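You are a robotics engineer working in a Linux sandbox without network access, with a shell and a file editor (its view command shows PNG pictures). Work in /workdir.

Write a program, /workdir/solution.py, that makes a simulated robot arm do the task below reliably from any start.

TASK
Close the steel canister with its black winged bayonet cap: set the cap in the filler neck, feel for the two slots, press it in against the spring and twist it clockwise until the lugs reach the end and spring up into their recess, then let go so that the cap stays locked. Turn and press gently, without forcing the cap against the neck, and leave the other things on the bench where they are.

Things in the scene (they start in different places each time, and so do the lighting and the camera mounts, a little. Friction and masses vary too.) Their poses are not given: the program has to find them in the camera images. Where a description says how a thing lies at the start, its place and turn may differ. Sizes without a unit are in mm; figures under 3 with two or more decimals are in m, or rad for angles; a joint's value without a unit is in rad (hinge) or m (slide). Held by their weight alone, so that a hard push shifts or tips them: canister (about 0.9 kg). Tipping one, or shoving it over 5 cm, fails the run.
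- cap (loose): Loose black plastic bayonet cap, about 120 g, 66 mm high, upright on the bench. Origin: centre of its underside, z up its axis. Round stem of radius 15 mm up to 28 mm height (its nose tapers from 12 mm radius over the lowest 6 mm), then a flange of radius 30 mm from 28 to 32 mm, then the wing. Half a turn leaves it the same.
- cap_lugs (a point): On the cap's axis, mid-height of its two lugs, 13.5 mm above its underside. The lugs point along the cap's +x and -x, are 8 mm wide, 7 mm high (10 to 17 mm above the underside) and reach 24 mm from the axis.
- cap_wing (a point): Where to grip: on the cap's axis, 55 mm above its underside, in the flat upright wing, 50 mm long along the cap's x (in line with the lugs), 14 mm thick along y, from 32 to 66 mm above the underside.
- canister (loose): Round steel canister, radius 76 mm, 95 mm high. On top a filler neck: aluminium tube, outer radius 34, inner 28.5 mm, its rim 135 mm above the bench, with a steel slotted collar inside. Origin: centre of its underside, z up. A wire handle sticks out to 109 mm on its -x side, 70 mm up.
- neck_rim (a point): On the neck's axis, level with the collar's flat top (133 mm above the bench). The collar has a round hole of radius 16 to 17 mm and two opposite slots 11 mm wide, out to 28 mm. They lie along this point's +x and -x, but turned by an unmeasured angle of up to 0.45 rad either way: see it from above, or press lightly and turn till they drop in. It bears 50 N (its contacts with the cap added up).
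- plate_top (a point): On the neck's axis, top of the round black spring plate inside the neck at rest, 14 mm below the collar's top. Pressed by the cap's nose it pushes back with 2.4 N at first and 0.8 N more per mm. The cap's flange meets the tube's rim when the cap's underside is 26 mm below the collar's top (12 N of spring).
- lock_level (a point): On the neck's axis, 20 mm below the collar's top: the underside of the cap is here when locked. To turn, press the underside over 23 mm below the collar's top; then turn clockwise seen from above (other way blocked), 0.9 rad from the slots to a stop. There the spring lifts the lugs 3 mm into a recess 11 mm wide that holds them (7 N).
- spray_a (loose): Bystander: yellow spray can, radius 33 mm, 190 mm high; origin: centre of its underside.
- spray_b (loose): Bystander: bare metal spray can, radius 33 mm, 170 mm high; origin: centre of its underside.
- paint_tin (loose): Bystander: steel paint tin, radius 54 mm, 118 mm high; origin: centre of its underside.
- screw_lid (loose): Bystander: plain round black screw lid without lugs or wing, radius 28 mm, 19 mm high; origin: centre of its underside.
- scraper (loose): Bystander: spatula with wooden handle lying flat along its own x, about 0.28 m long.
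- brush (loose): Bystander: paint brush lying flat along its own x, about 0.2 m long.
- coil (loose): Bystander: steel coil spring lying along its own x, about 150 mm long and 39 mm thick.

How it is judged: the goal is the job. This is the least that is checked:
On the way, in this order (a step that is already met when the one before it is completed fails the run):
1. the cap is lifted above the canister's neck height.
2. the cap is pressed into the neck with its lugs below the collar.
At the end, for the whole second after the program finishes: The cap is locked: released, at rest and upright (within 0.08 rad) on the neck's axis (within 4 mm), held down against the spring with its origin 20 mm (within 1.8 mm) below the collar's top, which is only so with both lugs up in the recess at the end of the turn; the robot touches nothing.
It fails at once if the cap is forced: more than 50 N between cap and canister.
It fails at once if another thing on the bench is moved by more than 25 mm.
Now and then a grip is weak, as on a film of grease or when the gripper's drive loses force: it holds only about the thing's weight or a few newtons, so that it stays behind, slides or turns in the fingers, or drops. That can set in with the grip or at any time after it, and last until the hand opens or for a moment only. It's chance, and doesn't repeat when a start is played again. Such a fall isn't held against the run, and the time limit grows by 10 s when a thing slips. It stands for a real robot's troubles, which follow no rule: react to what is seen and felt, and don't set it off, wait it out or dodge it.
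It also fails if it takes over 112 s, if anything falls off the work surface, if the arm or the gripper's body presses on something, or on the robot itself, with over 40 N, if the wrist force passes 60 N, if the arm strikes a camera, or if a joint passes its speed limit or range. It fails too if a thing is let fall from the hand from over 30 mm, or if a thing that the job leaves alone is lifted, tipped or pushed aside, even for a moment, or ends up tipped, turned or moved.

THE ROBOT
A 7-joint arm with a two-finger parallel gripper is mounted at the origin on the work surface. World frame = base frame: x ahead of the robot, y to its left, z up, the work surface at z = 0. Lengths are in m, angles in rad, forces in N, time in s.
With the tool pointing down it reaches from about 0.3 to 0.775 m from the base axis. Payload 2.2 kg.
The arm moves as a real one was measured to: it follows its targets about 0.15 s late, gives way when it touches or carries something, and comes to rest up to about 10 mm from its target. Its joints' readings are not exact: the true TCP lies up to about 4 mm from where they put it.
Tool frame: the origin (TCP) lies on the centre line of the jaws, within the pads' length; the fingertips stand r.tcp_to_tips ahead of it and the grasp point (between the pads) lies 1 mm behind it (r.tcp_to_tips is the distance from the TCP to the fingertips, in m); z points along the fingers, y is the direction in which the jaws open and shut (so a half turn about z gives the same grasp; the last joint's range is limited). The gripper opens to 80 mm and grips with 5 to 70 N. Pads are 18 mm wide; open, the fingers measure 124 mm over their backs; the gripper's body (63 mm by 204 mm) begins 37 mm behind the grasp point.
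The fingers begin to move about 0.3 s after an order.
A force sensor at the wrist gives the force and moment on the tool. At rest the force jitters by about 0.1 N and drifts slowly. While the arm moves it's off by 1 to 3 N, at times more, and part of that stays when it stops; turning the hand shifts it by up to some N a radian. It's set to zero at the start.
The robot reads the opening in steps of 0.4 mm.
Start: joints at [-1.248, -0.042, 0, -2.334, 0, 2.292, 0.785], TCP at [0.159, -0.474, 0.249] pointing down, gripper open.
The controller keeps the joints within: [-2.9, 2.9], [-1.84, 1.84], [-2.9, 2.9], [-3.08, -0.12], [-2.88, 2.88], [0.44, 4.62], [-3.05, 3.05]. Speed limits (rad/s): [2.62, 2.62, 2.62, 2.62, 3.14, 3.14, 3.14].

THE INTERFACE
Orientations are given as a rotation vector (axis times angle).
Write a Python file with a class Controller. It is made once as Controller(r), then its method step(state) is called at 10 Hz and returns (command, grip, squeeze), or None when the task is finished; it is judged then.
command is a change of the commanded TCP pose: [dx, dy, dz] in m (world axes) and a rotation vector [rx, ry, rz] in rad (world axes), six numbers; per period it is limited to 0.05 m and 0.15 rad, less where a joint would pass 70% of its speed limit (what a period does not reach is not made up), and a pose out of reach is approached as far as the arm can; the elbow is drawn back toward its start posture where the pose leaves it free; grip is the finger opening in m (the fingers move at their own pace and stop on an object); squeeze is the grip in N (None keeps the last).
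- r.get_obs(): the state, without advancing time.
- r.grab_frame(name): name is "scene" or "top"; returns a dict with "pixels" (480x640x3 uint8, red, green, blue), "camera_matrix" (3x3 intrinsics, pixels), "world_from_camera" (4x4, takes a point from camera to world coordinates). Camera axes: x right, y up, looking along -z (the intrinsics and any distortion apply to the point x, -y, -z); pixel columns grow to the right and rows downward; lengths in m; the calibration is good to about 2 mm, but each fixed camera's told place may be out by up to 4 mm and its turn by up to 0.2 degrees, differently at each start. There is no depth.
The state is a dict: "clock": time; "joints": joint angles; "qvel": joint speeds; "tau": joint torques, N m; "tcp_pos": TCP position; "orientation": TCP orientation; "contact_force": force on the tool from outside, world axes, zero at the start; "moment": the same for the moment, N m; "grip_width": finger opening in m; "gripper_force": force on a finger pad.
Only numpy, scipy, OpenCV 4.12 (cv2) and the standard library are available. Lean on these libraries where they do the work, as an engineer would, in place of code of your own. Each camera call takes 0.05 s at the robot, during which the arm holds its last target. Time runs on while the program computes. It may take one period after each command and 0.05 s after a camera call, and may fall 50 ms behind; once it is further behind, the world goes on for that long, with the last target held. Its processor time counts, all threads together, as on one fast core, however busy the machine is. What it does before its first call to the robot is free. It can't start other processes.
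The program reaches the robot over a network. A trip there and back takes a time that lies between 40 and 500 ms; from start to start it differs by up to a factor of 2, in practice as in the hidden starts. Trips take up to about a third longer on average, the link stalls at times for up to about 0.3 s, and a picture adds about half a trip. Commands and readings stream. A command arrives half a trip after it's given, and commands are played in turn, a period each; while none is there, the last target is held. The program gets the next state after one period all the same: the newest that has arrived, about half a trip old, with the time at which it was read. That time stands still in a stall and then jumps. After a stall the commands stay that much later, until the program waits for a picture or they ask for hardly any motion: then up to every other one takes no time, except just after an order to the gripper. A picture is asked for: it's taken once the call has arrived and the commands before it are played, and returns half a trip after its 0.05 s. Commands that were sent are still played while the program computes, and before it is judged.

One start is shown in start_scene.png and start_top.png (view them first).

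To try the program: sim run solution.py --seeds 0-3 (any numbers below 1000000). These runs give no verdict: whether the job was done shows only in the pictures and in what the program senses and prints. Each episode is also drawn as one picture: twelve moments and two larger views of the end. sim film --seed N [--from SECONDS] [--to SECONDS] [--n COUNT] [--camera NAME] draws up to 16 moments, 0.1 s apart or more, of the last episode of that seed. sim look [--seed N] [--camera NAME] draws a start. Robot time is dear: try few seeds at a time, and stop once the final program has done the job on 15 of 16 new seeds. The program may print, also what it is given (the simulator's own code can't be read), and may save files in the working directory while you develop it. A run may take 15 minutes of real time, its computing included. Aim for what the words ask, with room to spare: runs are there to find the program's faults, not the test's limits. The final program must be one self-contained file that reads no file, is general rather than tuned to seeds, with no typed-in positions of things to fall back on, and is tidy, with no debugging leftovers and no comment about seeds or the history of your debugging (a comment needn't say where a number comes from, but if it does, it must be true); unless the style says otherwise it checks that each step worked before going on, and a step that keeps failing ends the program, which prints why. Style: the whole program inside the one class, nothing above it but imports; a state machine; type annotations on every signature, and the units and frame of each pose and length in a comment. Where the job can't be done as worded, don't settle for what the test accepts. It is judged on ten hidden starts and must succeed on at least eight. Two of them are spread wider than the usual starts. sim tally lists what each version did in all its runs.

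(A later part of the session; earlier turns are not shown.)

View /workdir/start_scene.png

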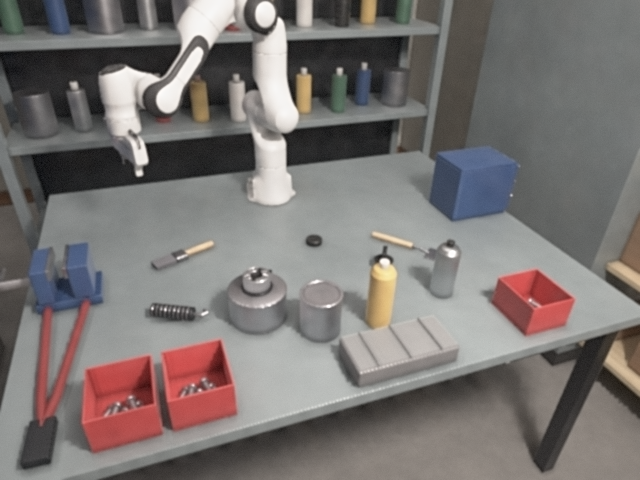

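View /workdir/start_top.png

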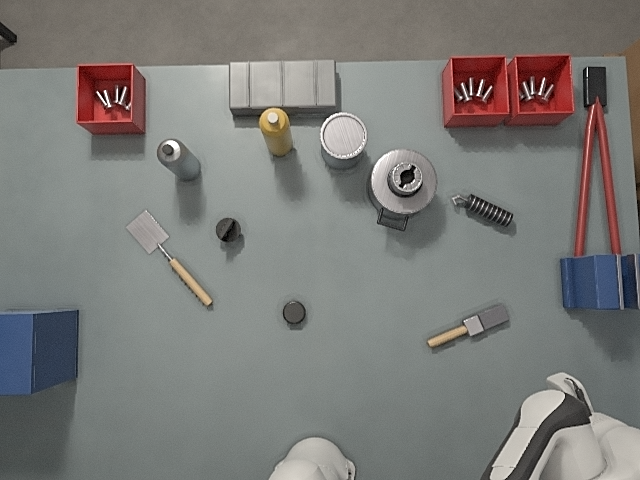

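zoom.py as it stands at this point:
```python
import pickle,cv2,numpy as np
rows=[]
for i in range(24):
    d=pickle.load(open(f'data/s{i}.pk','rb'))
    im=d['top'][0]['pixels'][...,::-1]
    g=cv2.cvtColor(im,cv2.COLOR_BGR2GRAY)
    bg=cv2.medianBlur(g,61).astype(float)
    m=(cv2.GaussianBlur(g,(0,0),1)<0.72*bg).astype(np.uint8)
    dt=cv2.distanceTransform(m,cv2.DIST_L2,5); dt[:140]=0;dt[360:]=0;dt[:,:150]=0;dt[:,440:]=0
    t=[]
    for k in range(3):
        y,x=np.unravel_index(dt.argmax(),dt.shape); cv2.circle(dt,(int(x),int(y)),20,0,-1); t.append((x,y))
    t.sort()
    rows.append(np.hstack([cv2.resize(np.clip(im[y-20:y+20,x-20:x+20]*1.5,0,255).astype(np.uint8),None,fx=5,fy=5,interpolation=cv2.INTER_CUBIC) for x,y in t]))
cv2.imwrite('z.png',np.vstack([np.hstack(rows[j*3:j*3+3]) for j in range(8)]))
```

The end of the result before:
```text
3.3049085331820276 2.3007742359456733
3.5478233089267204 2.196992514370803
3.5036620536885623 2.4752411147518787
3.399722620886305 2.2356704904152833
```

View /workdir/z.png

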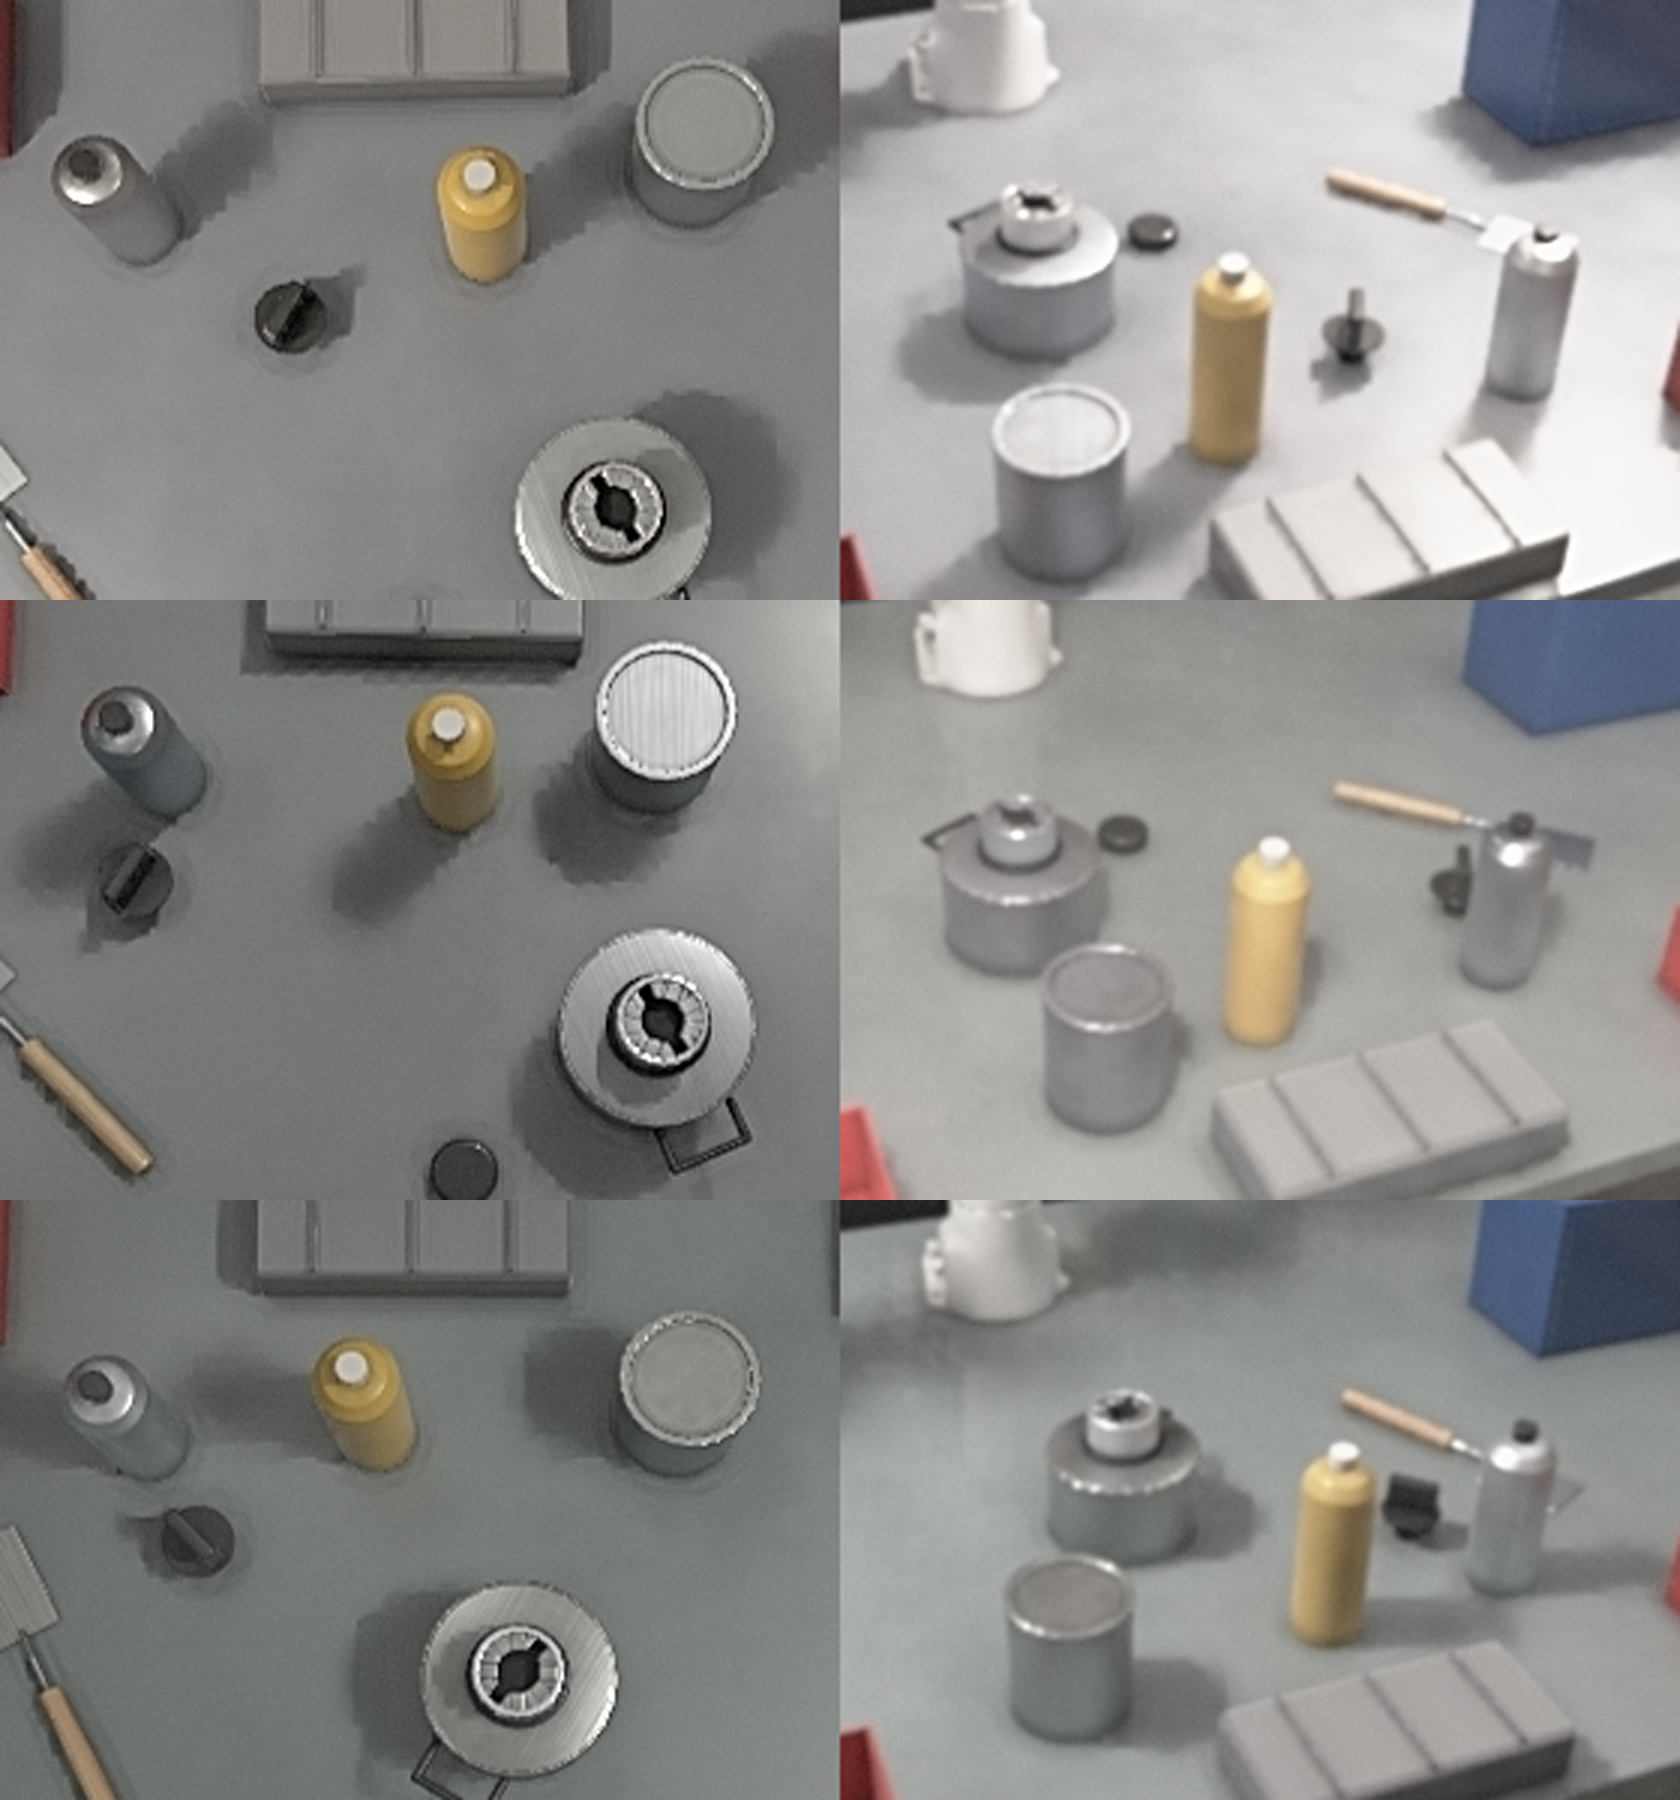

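```bash
cd /workdir; cat > per.py <<'E'
import numpy as np, cv2
from scipy import ndimage, optimize
class P:
    AREA=(0.22,-0.48,0.84,0.48)
    @staticmethod
    def projection(frame):
        return frame['camera_matrix']@np.diag([1.,-1,-1])@np.linalg.inv(frame['world_from_camera'])[:3]
    def plan(s,frame,z,corner,shape,res):
        """row i, col j = world (corner + res*(j,i))"""
        H=s.projection(frame)@np.array([[res,0,corner[0]],[0,res,corner[1]],[0,0,z],[0,0,1]])
        return cv2.warpPerspective(frame['grey'],H,shape,flags=cv2.INTER_CUBIC|cv2.WARP_INVERSE_MAP,borderMode=cv2.BORDER_REPLICATE)
    def bench(s,frame,z,res=.002):
        x0,y0,x1,y1=s.AREA
        return s.plan(frame,z,(x0,y0),(int((x1-x0)/res),int((y1-y0)/res)),res)
    def sample(s,frame,pts):
        Pm=s.projection(frame); q=pts@Pm[:,:3].T+Pm[:,3]
        uv=q[...,:2]/q[...,2:]
        return ndimage.map_coordinates(frame['grey'],[uv[...,1],uv[...,0]],order=1,mode='nearest')
    def peaks(s,score,n,res=.002,gap=.04):
        score=score.copy();out=[]
        for _ in range(n):
            _,v,_,at=cv2.minMaxLoc(score); out.append((np.array(s.AREA[:2])+res*np.array(at),v)); cv2.circle(score,at,int(gap/res),-1e3,-1)
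        return out
    def ring(s,img,r,res=.002,sat=.06,signed=True):
        g=cv2.GaussianBlur(np.log(np.maximum(img,0)+8),(0,0),.8)
        gx,gy=cv2.Sobel(g,-1,1,0,scale=1/8),cv2.Sobel(g,-1,0,1,scale=1/8)
        n=np.hypot(gx,gy)+sat; gx/=n; gy/=n
        k=int(r/res)+3; y,x=np.mgrid[-k:k+1,-k:k+1]; d=np.hypot(x,y); w=np.exp(-.5*((d-r/res)/.7)**2); w/=w.sum(); a=np.arctan2(y,x)
        if signed: return cv2.filter2D(gx,-1,w*np.cos(a))+cv2.filter2D(gy,-1,w*np.sin(a))
        return cv2.filter2D(gx*gx-gy*gy,-1,w*np.cos(2*a))+cv2.filter2D(2*gx*gy,-1,w*np.sin(2*a))
    def neck(s,top):
        img=s.bench(top,.133)
        score=s.ring(img,.0165)-s.ring(img,.034)+s.ring(s.bench(top,.095),.076,signed=False)
        pk=s.peaks(score,3)
        y,x=np.mgrid[-31:32,-31:32]*.001; m=np.hypot(x,y)<.031; x,y=x[m],y[m]
        def fit(p):
            v=s.sample(top,np.c_[p[0]/1e3+x,p[1]/1e3+y,np.full_like(x,.133)])
            u,w=x*np.cos(p[2]/20)+y*np.sin(p[2]/20),-x*np.sin(p[2]/20)+y*np.cos(p[2]/20)
            d=np.minimum(np.hypot(x,y)-.0165,np.maximum(abs(u)-.028,abs(w)-.0055))
            return -np.corrcoef(np.tanh(d/.0015),v)[0,1]
        res=[]
        for c,v in pk:
            p=min(([*c*1e3,a*20] for a in np.arange(0,np.pi,.15)),key=fit)
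            r=optimize.minimize(fit,p,method='Nelder-Mead',options=dict(initial_simplex=np.vstack([p,p+np.eye(3)]),xatol=.05,fatol=1e-3))
            res.append((-r.fun,r.x[:2]/1e3,r.x[2]/20,v))
        return res
    def caps(s,top):
        img=s.bench(top,.031)
        pk=s.peaks(s.ring(img,.029),5)
        res=[]
        a=np.linspace(0,2*np.pi,60,endpoint=False); e=np.c_[np.cos(a),np.sin(a),0*a]
        for c,v in pk:
            def edge(p,r=None):
                c=np.array([p[0]/1e3,p[1]/1e3,.031]); r=p[2]/1e3
                return -np.mean(np.tanh(np.log((s.sample(top,c+(r+.0015)*e)+8)/(s.sample(top,c+(r-.0015)*e)+8))/.4))
            p=np.array([*c*1e3,29])
            r=optimize.minimize(edge,p,method='Nelder-Mead',options=dict(initial_simplex=np.vstack([p,p+np.eye(3)]),xatol=.05,fatol=1e-3))
            c=r.x[:2]/1e3
            th=np.arange(0,np.pi,.03)[:,None,None]; w=np.arange(-12,12.1,1)[None,:,None]*1e-3; u=np.arange(-16,16.1,2)[None,None,:]*1e-3
            pts=np.stack([c[0]+u*np.cos(th)-w*np.sin(th),c[1]+u*np.sin(th)+w*np.cos(th),.06+0*(th+u+w)],-1)
            g=np.log(s.sample(top,pts)+8)
            dg=np.clip(g[:,2:]-g[:,:-2],-.25,.25)
            sc=np.sqrt((dg.mean(2)**2).mean(1))
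            k=sc.argmax()
            inner=s.sample(top,np.r_[c,.031]+.018*e); outer=s.sample(top,np.r_[c,.031]+.04*e)
            res.append(dict(c=c,ring=v,edge=-r.fun,r=r.x[2],yaw=th[k,0,0],wing=sc[k],ratio=sc[k]/np.median(sc),dark=np.median(inner)/np.median(outer)))
        return res
    def cans(s,top):
        out={}
        sh=lambda z,r:s.ring(s.bench(top,z),r,signed=False)
        out['a']=s.peaks(-s.ring(s.bench(top,.19),.013)+sh(.15,.033)+sh(0,.033)*.5,2)
        out['b']=s.peaks(s.ring(s.bench(top,.17),.013)+sh(.135,.033)+sh(0,.033)*.5,2)
        out['t']=s.peaks(sh(.118,.054)+sh(.118,.046),2)
        return out
def load(i):
    import pickle
    d=pickle.load(open(f'data/s{i}.pk','rb')); o=[]
    for n in('top','scene'):
        f=dict(d[n][0]); f['pixels']=np.mean([x['pixels'] for x in d[n]],0).astype(np.float32); f['grey']=f['pixels'].mean(2); o.append(f)
    return o
if __name__=='__main__':
    import time
    np.set_printoptions(precision=3,suppress=True)
    p=P()
    for i in range(24):
        top,sc=load(i); t=time.time()
        n=p.neck(top); c=p.caps(top); k=p.cans(top)
        print(i,'t%.2f'%(time.time()-t),'neck',n[0][1],'%.2f'%n[0][2],[('%.2f/%.2f'%(x[0],x[3])) for x in n])
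        for x in c[:4]: print('    ',x['c'],' '.join('%s %.3f'%(a,b) for a,b in x.items() if a!='c'))
        print('    ',{a:[(b[0][0]),'%.2f %.2f'%(b[0][1],b[1][1])] for a,b in k.items()})
E
python3 per.py
```

```text
0 t0.64 neck [ 0.554 -0.107] 2.85 ['0.92/1.61', '0.66/0.61', '0.48/0.54']
     [0.645 0.208] ring 0.713 edge 0.804 r 29.416 yaw 1.980 wing 0.096 ratio 3.206 dark 0.441
     [0.356 0.007] ring 0.681 edge 0.839 r 27.268 yaw 1.560 wing 0.010 ratio 1.682 dark 0.561
     [ 0.614 -0.438] ring 0.401 edge 0.394 r 28.975 yaw 1.080 wing 0.122 ratio 2.087 dark 0.768
     [ 0.57 -0.1 ] ring 0.358 edge 0.495 r 30.082 yaw 0.210 wing 0.103 ratio 1.441 dark 1.020
     {'a': [array([0.762, 0.068]), '0.77 0.59'], 'b': [array([0.674, 0.342]), '0.95 0.94'], 't': [array([ 0.726, -0.118]), '0.53 0.44']}
1 t0.54 neck [ 0.428 -0.093] 0.36 ['0.93/1.61', '0.76/0.60', '0.63/0.48']
     [0.371 0.026] ring 0.624 edge 0.585 r 28.372 yaw 2.910 wing 0.007 ratio 1.481 dark 0.633
     [0.583 0.268] ring 0.616 edge 0.699 r 29.690 yaw 2.700 wing 0.113 ratio 4.985 dark 0.493
     [ 0.554 -0.373] ring 0.343 edge 0.292 r 28.660 yaw 1.110 wing 0.124 ratio 2.347 dark 0.792
     [ 0.516 -0.431] ring 0.314 edge 0.403 r 26.423 yaw 2.670 wing 0.132 ratio 2.695 dark 0.575
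     {'a': [array([0.778, 0.096]), '0.79 0.79'], 'b': [array([ 0.428, -0.092]), '0.99 0.90'], 't': [array([ 0.77 , -0.166]), '0.62 0.40']}
2 t0.50 neck [ 0.451 -0.15 ] 2.88 ['0.92/1.63', '0.51/0.68', '0.47/0.58']
     [ 0.427 -0.007] ring 0.665 edge 0.813 r 27.324 yaw 2.070 wing 0.010 ratio 1.591 dark 0.585
     [0.625 0.109] ring 0.629 edge 0.725 r 29.763 yaw 1.020 wing 0.126 ratio 4.885 dark 0.483
     [ 0.603 -0.42 ] ring 0.382 edge 0.392 r 27.832 yaw 2.580 wing 0.186 ratio 3.018 dark 0.631
     [ 0.814 -0.376] ring 0.345 edge 0.209 r 29.683 yaw 1.590 wing 0.109 ratio 5.430 dark 0.687
     {'a': [array([ 0.444, -0.15 ]), '0.77 0.74'], 'b': [array([0.704, 0.318]), '1.05 1.01'], 't': [array([ 0.732, -0.11 ]), '0.53 0.43']}
3 t0.54 neck [ 0.579 -0.127] 2.72 ['0.93/1.60', '0.71/0.54', '0.52/0.47']
     [0.53  0.173] ring 0.761 edge 0.868 r 29.040 yaw 3.120 wing 0.097 ratio 3.491 dark 0.475
     [0.42  0.014] ring 0.696 edge 0.826 r 27.013 yaw 2.790 wing 0.013 ratio 1.646 dark 0.541
     [ 0.588 -0.147] ring 0.355 edge 0.460 r 29.275 yaw 3.060 wing 0.092 ratio 1.373 dark 0.951
     [ 0.548 -0.389] ring 0.351 edge 0.467 r 26.497 yaw 1.140 wing 0.142 ratio 2.482 dark 0.513
     {'a': [array([0.746, 0.102]), '0.71 0.47'], 'b': [array([ 0.572, -0.124]), '0.86 0.85'], 't': [array([ 0.738, -0.156]), '0.67 0.45']}
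4 t0.68 neck [ 0.498 -0.168] 2.49 ['0.90/1.65', '0.55/0.58', '0.53/0.48']
     [0.405 0.055] ring 0.651 edge 0.740 r 27.435 yaw 2.100 wing 0.010 ratio 1.452 dark 0.609
     [0.393 0.172] ring 0.510 edge 0.578 r 29.854 yaw 2.100 wing 0.108 ratio 3.590 dark 0.590
     [ 0.531 -0.441] ring 0.409 edge 0.450 r 26.255 yaw 0.990 wing 0.137 ratio 2.107 dark 0.674
     [ 0.563 -0.393] ring 0.401 edge 0.398 r 28.326 yaw 1.050 wing 0.128 ratio 1.968 dark 0.720
     {'a': [array([0.772, 0.032]), '0.86 0.60'], 'b': [array([0.724, 0.344]), '0.93 0.88'], 't': [array([ 0.788, -0.158]), '0.75 0.46']}
5 t0.66 neck [ 0.499 -0.193] 2.73 ['0.92/1.62', '0.48/0.52', '0.55/0.51']
     [0.363 0.02 ] ring 0.672 edge 0.777 r 27.510 yaw 0.330 wing 0.018 ratio 1.532 dark 0.471
     [0.61  0.222] ring 0.657 edge 0.763 r 29.287 yaw 0.660 wing 0.124 ratio 4.096 dark 0.423
     [ 0.559 -0.445] ring 0.364 edge 0.331 r 29.173 yaw 0.750 wing 0.142 ratio 2.418 dark 0.663
     [ 0.373 -0.371] ring 0.354 edge 0.230 r 29.321 yaw 2.520 wing 0.100 ratio 2.681 dark 1.194
     {'a': [array([0.778, 0.07 ]), '0.89 0.65'], 'b': [array([0.736, 0.29 ]), '1.10 0.87'], 't': [array([ 0.782, -0.152]), '0.45 0.44']}
6 t0.63 neck [ 0.489 -0.099] 0.29 ['0.94/1.62', '0.65/0.57', '0.48/0.43']
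     [0.536 0.219] ring 0.635 edge 0.718 r 29.570 yaw 0.150 wing 0.089 ratio 5.284 dark 0.546
     [0.344 0.019] ring 0.601 edge 0.636 r 27.123 yaw 2.820 wing 0.012 ratio 1.381 dark 0.652
     [ 0.497 -0.117] ring 0.318 edge 0.388 r 28.849 yaw 0.570 wing 0.076 ratio 1.321 dark 0.872
     [ 0.56  -0.415] ring 0.318 edge 0.338 r 24.909 yaw 2.520 wing 0.130 ratio 2.328 dark 0.672
     {'a': [array([0.774, 0.06 ]), '0.75 0.62'], 'b': [array([ 0.488, -0.096]), '1.15 0.81'], 't': [array([ 0.73 , -0.088]), '0.62 0.42']}
7 t0.66 neck [ 0.433 -0.037] 2.64 ['0.93/1.67', '0.36/0.64', '0.45/0.46']
     [0.324 0.063] ring 0.663 edge 0.772 r 27.303 yaw 2.550 wing 0.009 ratio 1.610 dark 0.585
     [0.626 0.04 ] ring 0.518 edge 0.522 r 27.061 yaw 2.670 wing 0.111 ratio 3.011 dark 0.568
     [ 0.537 -0.375] ring 0.430 edge 0.452 r 27.445 yaw 2.400 wing 0.188 ratio 3.752 dark 0.561
     [ 0.499 -0.418] ring 0.393 edge 0.477 r 25.980 yaw 2.400 wing 0.192 ratio 3.682 dark 0.521
     {'a': [array([0.772, 0.048]), '0.89 0.83'], 'b': [array([ 0.43 , -0.036]), '1.22 1.07'], 't': [array([ 0.776, -0.158]), '0.70 0.49']}
8 t0.80 neck [ 0.513 -0.051] 0.68 ['0.94/1.84', '-0.06/0.49', '0.28/0.47']
     [0.475 0.078] ring 0.671 edge 0.794 r 29.221 yaw 1.500 wing 0.083 ratio 2.954 dark 0.481
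     [0.332 0.044] ring 0.624 edge 0.693 r 27.595 yaw 2.160 wing 0.011 ratio 1.498 dark 0.576
     [ 0.321 -0.403] ring 0.358 edge 0.282 r 29.409 yaw 0.510 wing 0.097 ratio 4.542 dark 1.474
     [ 0.588 -0.407] ring 0.357 edge 0.376 r 27.466 yaw 2.340 wing 0.195 ratio 3.161 dark 0.548
     {'a': [array([0.762, 0.05 ]), '0.83 0.68'], 'b': [array([ 0.512, -0.05 ]), '1.17 0.91'], 't': [array([ 0.758, -0.126]), '0.73 0.49']}
9 t0.78 neck [ 0.492 -0.087] 0.52 ['0.92/1.66', '0.72/0.62', '0.48/0.47']
     [0.664 0.167] ring 0.701 edge 0.811 r 29.440 yaw 2.610 wing 0.130 ratio 3.098 dark 0.409
     [0.404 0.067] ring 0.634 edge 0.781 r 27.498 yaw 2.670 wing 0.011 ratio 1.750 dark 0.630
     [ 0.559 -0.423] ring 0.424 edge 0.415 r 30.393 yaw 1.080 wing 0.140 ratio 2.116 dark 0.578
     [ 0.531 -0.474] ring 0.319 edge 0.450 r 26.380 yaw 1.020 wing 0.137 ratio 2.302 dark 0.678
     {'a': [array([ 0.488, -0.092]), '0.79 0.69'], 'b': [array([ 0.49 , -0.086]), '1.07 0.92'], 't': [array([ 0.79 , -0.166]), '0.65 0.45']}
10 t0.63 neck [ 0.525 -0.239] 2.74 ['0.93/1.58', '0.73/0.56', '0.50/0.48']
     [0.423 0.129] ring 0.621 edge 0.624 r 29.331 yaw 0.630 wing 0.103 ratio 4.310 dark 0.614
     [ 0.364 -0.017] ring 0.609 edge 0.639 r 27.501 yaw 2.070 wing 0.009 ratio 1.483 dark 0.633
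     [ 0.609 -0.44 ] ring 0.421 edge 0.400 r 28.638 yaw 1.170 wing 0.141 ratio 2.391 dark 0.647
     [ 0.31  -0.369] ring 0.290 edge 0.213 r 26.389 yaw 2.160 wing 0.059 ratio 2.037 dark 1.387
     {'a': [array([0.776, 0.056]), '0.85 0.60'], 'b': [array([0.726, 0.306]), '0.81 0.67'], 't': [array([ 0.788, -0.132]), '0.56 0.42']}
11 t0.82 neck [ 0.54  -0.126] 2.61 ['0.93/1.60', '0.30/0.56', '0.46/0.51']
     [0.422 0.125] ring 0.714 edge 0.848 r 29.338 yaw 2.160 wing 0.139 ratio 5.671 dark 0.459
     [0.399 0.055] ring 0.605 edge 0.723 r 27.475 yaw 2.310 wing 0.012 ratio 1.641 dark 0.536
     [ 0.607 -0.403] ring 0.418 edge 0.484 r 26.570 yaw 1.200 wing 0.169 ratio 2.726 dark 0.375
     [ 0.561 -0.124] ring 0.347 edge 0.391 r 28.721 yaw 2.160 wing 0.095 ratio 1.523 dark 0.938
     {'a': [array([ 0.752, -0.002]), '0.82 0.56'], 'b': [array([ 0.536, -0.122]), '1.09 0.81'], 't': [array([ 0.786, -0.14 ]), '0.55 0.49']}
12 t0.81 neck [ 0.414 -0.129] 2.26 ['0.93/1.61', '0.52/0.50', '0.50/0.49']
     [0.486 0.215] ring 0.752 edge 0.878 r 29.320 yaw 0.360 wing 0.097 ratio 2.881 dark 0.443
     [0.349 0.008] ring 0.651 edge 0.718 r 27.616 yaw 0.150 wing 0.008 ratio 1.637 dark 0.588
     [ 0.533 -0.432] ring 0.412 edge 0.462 r 27.235 yaw 2.850 wing 0.141 ratio 2.410 dark 0.620
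     [ 0.519 -0.476] ring 0.343 edge 0.430 r 28.052 yaw 2.850 wing 0.132 ratio 1.957 dark 0.667
     {'a': [array([ 0.42 , -0.122]), '0.71 0.70'], 'b': [array([ 0.414, -0.126]), '1.07 0.83'], 't': [array([ 0.782, -0.142]), '0.68 0.44']}
13 t0.83 neck [ 0.636 -0.162] 2.48 ['0.92/1.65', '0.36/0.49', '0.56/0.46']
     [0.402 0.078] ring 0.657 edge 0.763 r 27.270 yaw 1.770 wing 0.011 ratio 1.570 dark 0.632
     [0.608 0.214] ring 0.436 edge 0.465 r 29.879 yaw 0.990 wing 0.099 ratio 3.556 dark 0.535
     [ 0.608 -0.41 ] ring 0.333 edge 0.336 r 27.654 yaw 1.050 wing 0.120 ratio 2.168 dark 0.727
     [ 0.569 -0.466] ring 0.327 edge 0.441 r 26.345 yaw 2.610 wing 0.130 ratio 2.699 dark 0.645
     {'a': [array([0.792, 0.034]), '0.75 0.50'], 'b': [array([0.706, 0.308]), '0.93 0.66'], 't': [array([ 0.796, -0.132]), '0.58 0.46']}
14 t0.73 neck [ 0.534 -0.125] 0.56 ['0.92/1.54', '0.52/0.87', '0.50/0.66']
     [0.421 0.021] ring 0.692 edge 0.821 r 27.347 yaw 0.030 wing 0.012 ratio 1.305 dark 0.539
     [ 0.554 -0.432] ring 0.435 edge 0.428 r 28.061 yaw 2.400 wing 0.188 ratio 2.945 dark 0.548
     [0.643 0.289] ring 0.423 edge 0.349 r 27.921 yaw 2.610 wing 0.156 ratio 4.015 dark 0.777
     [ 0.592 -0.388] ring 0.407 edge 0.422 r 28.532 yaw 2.400 wing 0.195 ratio 3.619 dark 0.523
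     {'a': [array([ 0.522, -0.114]), '0.63 0.59'], 'b': [array([0.738, 0.274]), '1.00 1.00'], 't': [array([ 0.766, -0.122]), '0.77 0.52']}
15 t1.44 neck [ 0.502 -0.195] 2.66 ['0.94/1.28', '0.35/0.65', '0.53/0.57']
     [0.419 0.186] ring 0.634 edge 0.674 r 29.575 yaw 0.990 wing 0.088 ratio 3.108 dark 0.651
     [0.361 0.034] ring 0.612 edge 0.672 r 27.433 yaw 1.110 wing 0.007 ratio 1.331 dark 0.681
     [ 0.603 -0.391] ring 0.441 edge 0.465 r 28.492 yaw 0.930 wing 0.160 ratio 3.091 dark 0.534
     [ 0.566 -0.443] ring 0.375 edge 0.383 r 30.395 yaw 0.930 wing 0.163 ratio 3.233 dark 0.522
     {'a': [array([0.748, 0.042]), '0.69 0.59'], 'b': [array([0.714, 0.234]), '0.86 0.76'], 't': [array([ 0.778, -0.164]), '0.74 0.43']}
16 t0.96 neck [ 0.633 -0.087] -0.06 ['0.94/1.54', '0.65/0.59', '0.21/0.58']
     [0.534 0.154] ring 0.732 edge 0.856 r 29.269 yaw 2.040 wing 0.097 ratio 3.936 dark 0.467
     [0.398 0.033] ring 0.670 edge 0.796 r 27.135 yaw 2.490 wing 0.009 ratio 1.653 dark 0.563
     [ 0.652 -0.104] ring 0.392 edge 0.476 r 28.462 yaw 0.150 wing 0.108 ratio 1.563 dark 0.898
     [ 0.355 -0.359] ring 0.391 edge 0.321 r 29.328 yaw 2.820 wing 0.030 ratio 1.193 dark 1.579
     {'a': [array([0.776, 0.032]), '0.82 0.48'], 'b': [array([0.724, 0.312]), '0.83 0.73'], 't': [array([ 0.802, -0.162]), '0.50 0.46']}
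17 t0.80 neck [ 0.609 -0.209] 2.74 ['0.87/1.52', '0.66/0.68', '0.52/0.40']
     [0.525 0.116] ring 0.649 edge 0.704 r 29.312 yaw 1.260 wing 0.070 ratio 2.342 dark 0.567
     [0.362 0.033] ring 0.620 edge 0.764 r 27.199 yaw 1.170 wing 0.009 ratio 1.492 dark 0.620
     [ 0.626 -0.227] ring 0.420 edge 0.733 r 31.454 yaw 0.090 wing 0.102 ratio 2.448 dark 1.137
     [ 0.531 -0.451] ring 0.383 edge 0.388 r 26.369 yaw 1.020 wing 0.107 ratio 1.994 dark 0.659
     {'a': [array([0.764, 0.036]), '0.70 0.55'], 'b': [array([0.734, 0.32 ]), '0.89 0.74'], 't': [array([ 0.79 , -0.142]), '0.52 0.40']}
18 t1.16 neck [ 0.56  -0.054] 3.06 ['0.94/1.66', '0.48/0.52', '0.44/0.49']
     [0.515 0.298] ring 0.739 edge 0.859 r 29.478 yaw 2.190 wing 0.139 ratio 5.307 dark 0.474
     [0.401 0.059] ring 0.618 edge 0.711 r 27.288 yaw 0.360 wing 0.011 ratio 1.471 dark 0.629
     [ 0.573 -0.069] ring 0.376 edge 0.491 r 29.312 yaw 0.330 wing 0.089 ratio 1.377 dark 0.854
     [ 0.609 -0.365] ring 0.344 edge 0.420 r 26.516 yaw 1.350 wing 0.138 ratio 2.587 dark 0.594
     {'a': [array([0.74 , 0.024]), '0.65 0.54'], 'b': [array([ 0.556, -0.054]), '1.02 0.79'], 't': [array([ 0.72 , -0.152]), '0.76 0.44']}
19 t0.89 neck [ 0.524 -0.023] 2.44 ['0.90/1.57', '0.24/0.52', '0.59/0.51']
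     [0.33  0.044] ring 0.632 edge 0.713 r 27.389 yaw 0.540 wing 0.010 ratio 1.590 dark 0.602
     [0.638 0.236] ring 0.588 edge 0.616 r 29.487 yaw 0.780 wing 0.100 ratio 5.960 dark 0.613
     [ 0.534 -0.023] ring 0.419 edge 0.732 r 31.776 yaw 2.970 wing 0.067 ratio 1.973 dark 1.487
     [ 0.584 -0.427] ring 0.402 edge 0.476 r 25.803 yaw 0.720 wing 0.180 ratio 2.853 dark 0.482
     {'a': [array([0.736, 0.098]), '0.70 0.69'], 'b': [array([ 0.52 , -0.022]), '1.13 0.82'], 't': [array([ 0.748, -0.154]), '0.56 0.49']}
20 t0.75 neck [ 0.493 -0.117] 2.77 ['0.92/1.64', '0.55/0.49', '0.34/0.47']
     [0.613 0.151] ring 0.649 edge 0.676 r 29.520 yaw 1.950 wing 0.091 ratio 2.961 dark 0.480
     [ 0.406 -0.014] ring 0.601 edge 0.661 r 27.377 yaw 2.610 wing 0.010 ratio 1.266 dark 0.590
     [ 0.595 -0.402] ring 0.382 edge 0.469 r 30.968 yaw 2.520 wing 0.145 ratio 2.819 dark 0.486
     [ 0.556 -0.446] ring 0.363 edge 0.403 r 25.416 yaw 2.490 wing 0.176 ratio 3.392 dark 0.506
     {'a': [array([0.794, 0.016]), '0.66 0.58'], 'b': [array([ 0.492, -0.116]), '0.92 0.91'], 't': [array([ 0.712, -0.132]), '0.67 0.42']}
21 t0.84 neck [ 0.565 -0.13 ] -0.06 ['0.94/1.76', '0.37/0.50', '-0.10/0.48']
     [0.44  0.064] ring 0.754 edge 0.876 r 29.192 yaw 0.930 wing 0.082 ratio 2.666 dark 0.441
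     [ 0.387 -0.002] ring 0.691 edge 0.829 r 27.315 yaw 1.800 wing 0.012 ratio 1.562 dark 0.563
     [ 0.61  -0.118] ring 0.363 edge 0.265 r 28.787 yaw 2.070 wing 0.114 ratio 3.822 dark 0.873
     [ 0.577 -0.154] ring 0.332 edge 0.382 r 28.552 yaw 0.300 wing 0.100 ratio 1.575 dark 0.886
     {'a': [array([0.776, 0.016]), '0.86 0.56'], 'b': [array([0.674, 0.264]), '0.92 0.83'], 't': [array([ 0.746, -0.18 ]), '0.62 0.47']}
22 t0.93 neck [ 0.612 -0.16 ] 0.15 ['0.92/1.68', '0.47/0.57', '0.29/0.51']
     [ 0.401 -0.017] ring 0.635 edge 0.741 r 27.384 yaw 2.100 wing 0.008 ratio 1.326 dark 0.542
     [0.576 0.142] ring 0.463 edge 0.597 r 30.404 yaw 0.450 wing 0.120 ratio 5.504 dark 0.616
     [ 0.583 -0.442] ring 0.425 edge 0.515 r 27.120 yaw 2.790 wing 0.159 ratio 3.269 dark 0.480
     [ 0.727 -0.151] ring 0.320 edge 0.304 r 26.689 yaw 2.340 wing 0.037 ratio 1.352 dark 0.594
     {'a': [array([0.78 , 0.068]), '0.87 0.61'], 'b': [array([0.668, 0.254]), '1.07 0.70'], 't': [array([ 0.78 , -0.148]), '0.57 0.48']}
23 t0.83 neck [ 0.496 -0.235] 2.81 ['0.94/1.56', '0.50/1.09', '0.40/0.62']
     [0.378 0.054] ring 0.687 edge 0.776 r 27.529 yaw 0.630 wing 0.009 ratio 1.497 dark 0.572
     [0.613 0.223] ring 0.650 edge 0.719 r 29.729 yaw 0.420 wing 0.142 ratio 3.597 dark 0.460
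     [ 0.575 -0.424] ring 0.420 edge 0.395 r 29.207 yaw 2.400 wing 0.193 ratio 3.742 dark 0.466
     [ 0.82  -0.359] ring 0.376 edge 0.189 r 29.573 yaw 1.560 wing 0.116 ratio 2.132 dark 0.630
     {'a': [array([0.75, 0.03]), '0.60 0.54'], 'b': [array([0.734, 0.302]), '0.88 0.81'], 't': [array([ 0.732, -0.096]), '0.76 0.48']}
```

```bash
cd /workdir; cat > t1.py <<'E'
from per import *
np.set_printoptions(precision=3,suppress=True)
p=P()
for i in range(24):
    top,sc=load(i)
    n=p.neck(top)[0]; c=max(p.caps(top),key=lambda x:x['ring']*(x['wing']>.04)*(x['c'][1]>-.3))
    px=top['pixels']; yel=dict(top,grey=np.clip((px[...,0]+px[...,1])/2-px[...,2],0,None)+20)
    sh=lambda z,r:p.ring(p.bench(top,z),r,signed=False)
    def pk(s):
        cv2.circle(s,tuple(((n[1]-p.AREA[:2])/.002).astype(int).tolist()),48,-9,-1); return p.peaks(s,2)
    a=pk(p.ring(p.bench(yel,.19),.013)-p.ring(p.bench(yel,.15),.033))
    b=pk(p.ring(p.bench(top,.17),.013)+sh(.135,.033)+sh(0,.033)*.5)
    t=pk(sh(.118,.054)+sh(.118,.046))
    def clr(q,r):
        d=q-c['c']; u=d@[np.cos(c['yaw']),np.sin(c['yaw'])]; w=d@[-np.sin(c['yaw']),np.cos(c['yaw'])]
        return 1e3*(np.hypot(max(abs(u)-.0315,0),max(abs(w)-.102,0))-r)
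    print(i,*['%s %.2f %.2f'%(x[0][0],x[0][1],x[1][1]) for x in(a,b,t)],'clear a %.0f b %.0f t %.0f can %.0f'%(clr(a[0][0],.033),clr(b[0][0],.033),clr(t[0][0],.054),clr(n[1],.076)),'neck-a %.0f'%(1e3*np.linalg.norm(a[0][0]-n[1])))
E
python3 t1.py; time sim look --seed 100 --camera top; python3 -c "
import cv2;print(cv2.imread('pics/look_2.png').shape)"
```

```text
0 [0.76  0.068] 1.31 0.59 [0.674 0.342] 0.95 0.55 [ 0.726 -0.118] 0.53 0.30 clear a 110 b 47 t 246 can 170 neck-a 271
1 [0.774 0.094] 1.26 0.52 [0.7   0.254] 0.90 0.62 [ 0.77  -0.166] 0.62 0.25 clear a 182 b 47 t 331 can 214 neck-a 394
2 [0.774 0.068] 1.28 0.56 [0.704 0.318] 1.05 0.52 [ 0.732 -0.11 ] 0.53 0.27 clear a 15 b 155 t 89 can 204 neck-a 390
3 [0.744 0.1  ] 1.29 0.53 [0.692 0.302] 0.85 0.70 [ 0.738 -0.156] 0.67 0.28 clear a 151 b 98 t 234 can 122 neck-a 281
4 [0.768 0.032] 1.32 0.66 [0.724 0.344] 0.93 0.56 [ 0.788 -0.158] 0.75 0.31 clear a 284 b 237 t 404 can 239 neck-a 336
5 [0.776 0.07 ] 1.28 0.65 [0.736 0.29 ] 1.10 0.62 [ 0.782 -0.152] 0.45 0.27 clear a 87 b 76 t 251 can 273 neck-a 382
6 [0.774 0.06 ] 1.28 0.59 [0.728 0.346] 0.81 0.54 [ 0.73  -0.088] 0.62 0.23 clear a 169 b 144 t 203 can 138 neck-a 327
7 [0.768 0.048] 1.30 0.58 [0.716 0.28 ] 1.07 0.57 [ 0.776 -0.158] 0.70 0.29 clear a 59 b 119 t 138 can 43 neck-a 346
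8 [0.76 0.05] 1.30 0.57 [0.694 0.298] 0.91 0.58 [ 0.758 -0.126] 0.73 0.27 clear a 151 b 195 t 193 can 18 neck-a 267
9 [0.728 0.006] 1.32 0.57 [0.75  0.294] 0.92 0.66 [ 0.79  -0.166] 0.65 0.31 clear a 72 b 18 t 220 can 127 neck-a 253
10 [0.774 0.056] 1.30 0.58 [0.726 0.306] 0.81 0.59 [ 0.788 -0.132] 0.56 0.25 clear a 233 b 285 t 288 can 200 neck-a 386
11 [ 0.75  -0.002] 1.34 0.65 [0.704 0.3  ] 0.81 0.62 [ 0.786 -0.14 ] 0.55 0.31 clear a 243 b 197 t 341 can 167 neck-a 244
12 [0.732 0.026] 1.32 0.50 [0.658 0.304] 0.83 0.59 [ 0.782 -0.142] 0.68 0.25 clear a 176 b 128 t 304 can 174 neck-a 354
13 [0.79  0.034] 1.29 0.61 [0.706 0.308] 0.93 0.53 [ 0.796 -0.132] 0.58 0.25 clear a 118 b 68 t 236 can 221 neck-a 249
14 [0.734 0.034] 1.36 0.54 [0.738 0.274] 1.00 0.62 [ 0.766 -0.122] 0.77 0.33 clear a 157 b 25 t 287 can 246 neck-a 255
15 [0.744 0.042] 1.34 0.62 [0.714 0.234] 0.86 0.55 [ 0.778 -0.164] 0.74 0.29 clear a 217 b 175 t 342 can 224 neck-a 339
16 [0.774 0.032] 1.32 0.65 [0.724 0.312] 0.83 0.60 [ 0.802 -0.162] 0.50 0.26 clear a 161 b 108 t 317 can 152 neck-a 185
17 [0.762 0.036] 1.32 0.59 [0.734 0.32 ] 0.89 0.56 [ 0.79  -0.142] 0.52 0.27 clear a 115 b 196 t 211 can 187 neck-a 289
18 [0.738 0.024] 1.34 0.57 [0.698 0.344] 0.79 0.61 [ 0.72  -0.152] 0.76 0.24 clear a 288 b 50 t 400 can 213 neck-a 194
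19 [0.734 0.096] 1.32 0.70 [0.724 0.284] 0.82 0.61 [ 0.748 -0.154] 0.56 0.30 clear a 32 b 31 t 248 can 156 neck-a 242
20 [0.792 0.016] 1.27 0.61 [0.686 0.358] 0.91 0.55 [ 0.712 -0.132] 0.67 0.27 clear a 127 b 108 t 213 can 128 neck-a 327
21 [0.774 0.016] 1.36 0.51 [0.674 0.264] 0.92 0.57 [ 0.746 -0.18 ] 0.62 0.23 clear a 200 b 235 t 235 can 48 neck-a 255
22 [0.778 0.066] 1.29 0.55 [0.668 0.254] 1.07 0.54 [ 0.78  -0.148] 0.57 0.27 clear a 96 b 67 t 195 can 121 neck-a 280
23 [0.746 0.028] 1.36 0.61 [0.734 0.302] 0.88 0.62 [ 0.732 -0.096] 0.76 0.32 clear a 98 b 78 t 184 can 299 neck-a 363
picture: /workdir/pics/look_2.png
(480, 640, 3)

real	0m3.346s
user	0m0.055s
sys	0m0.012s
```

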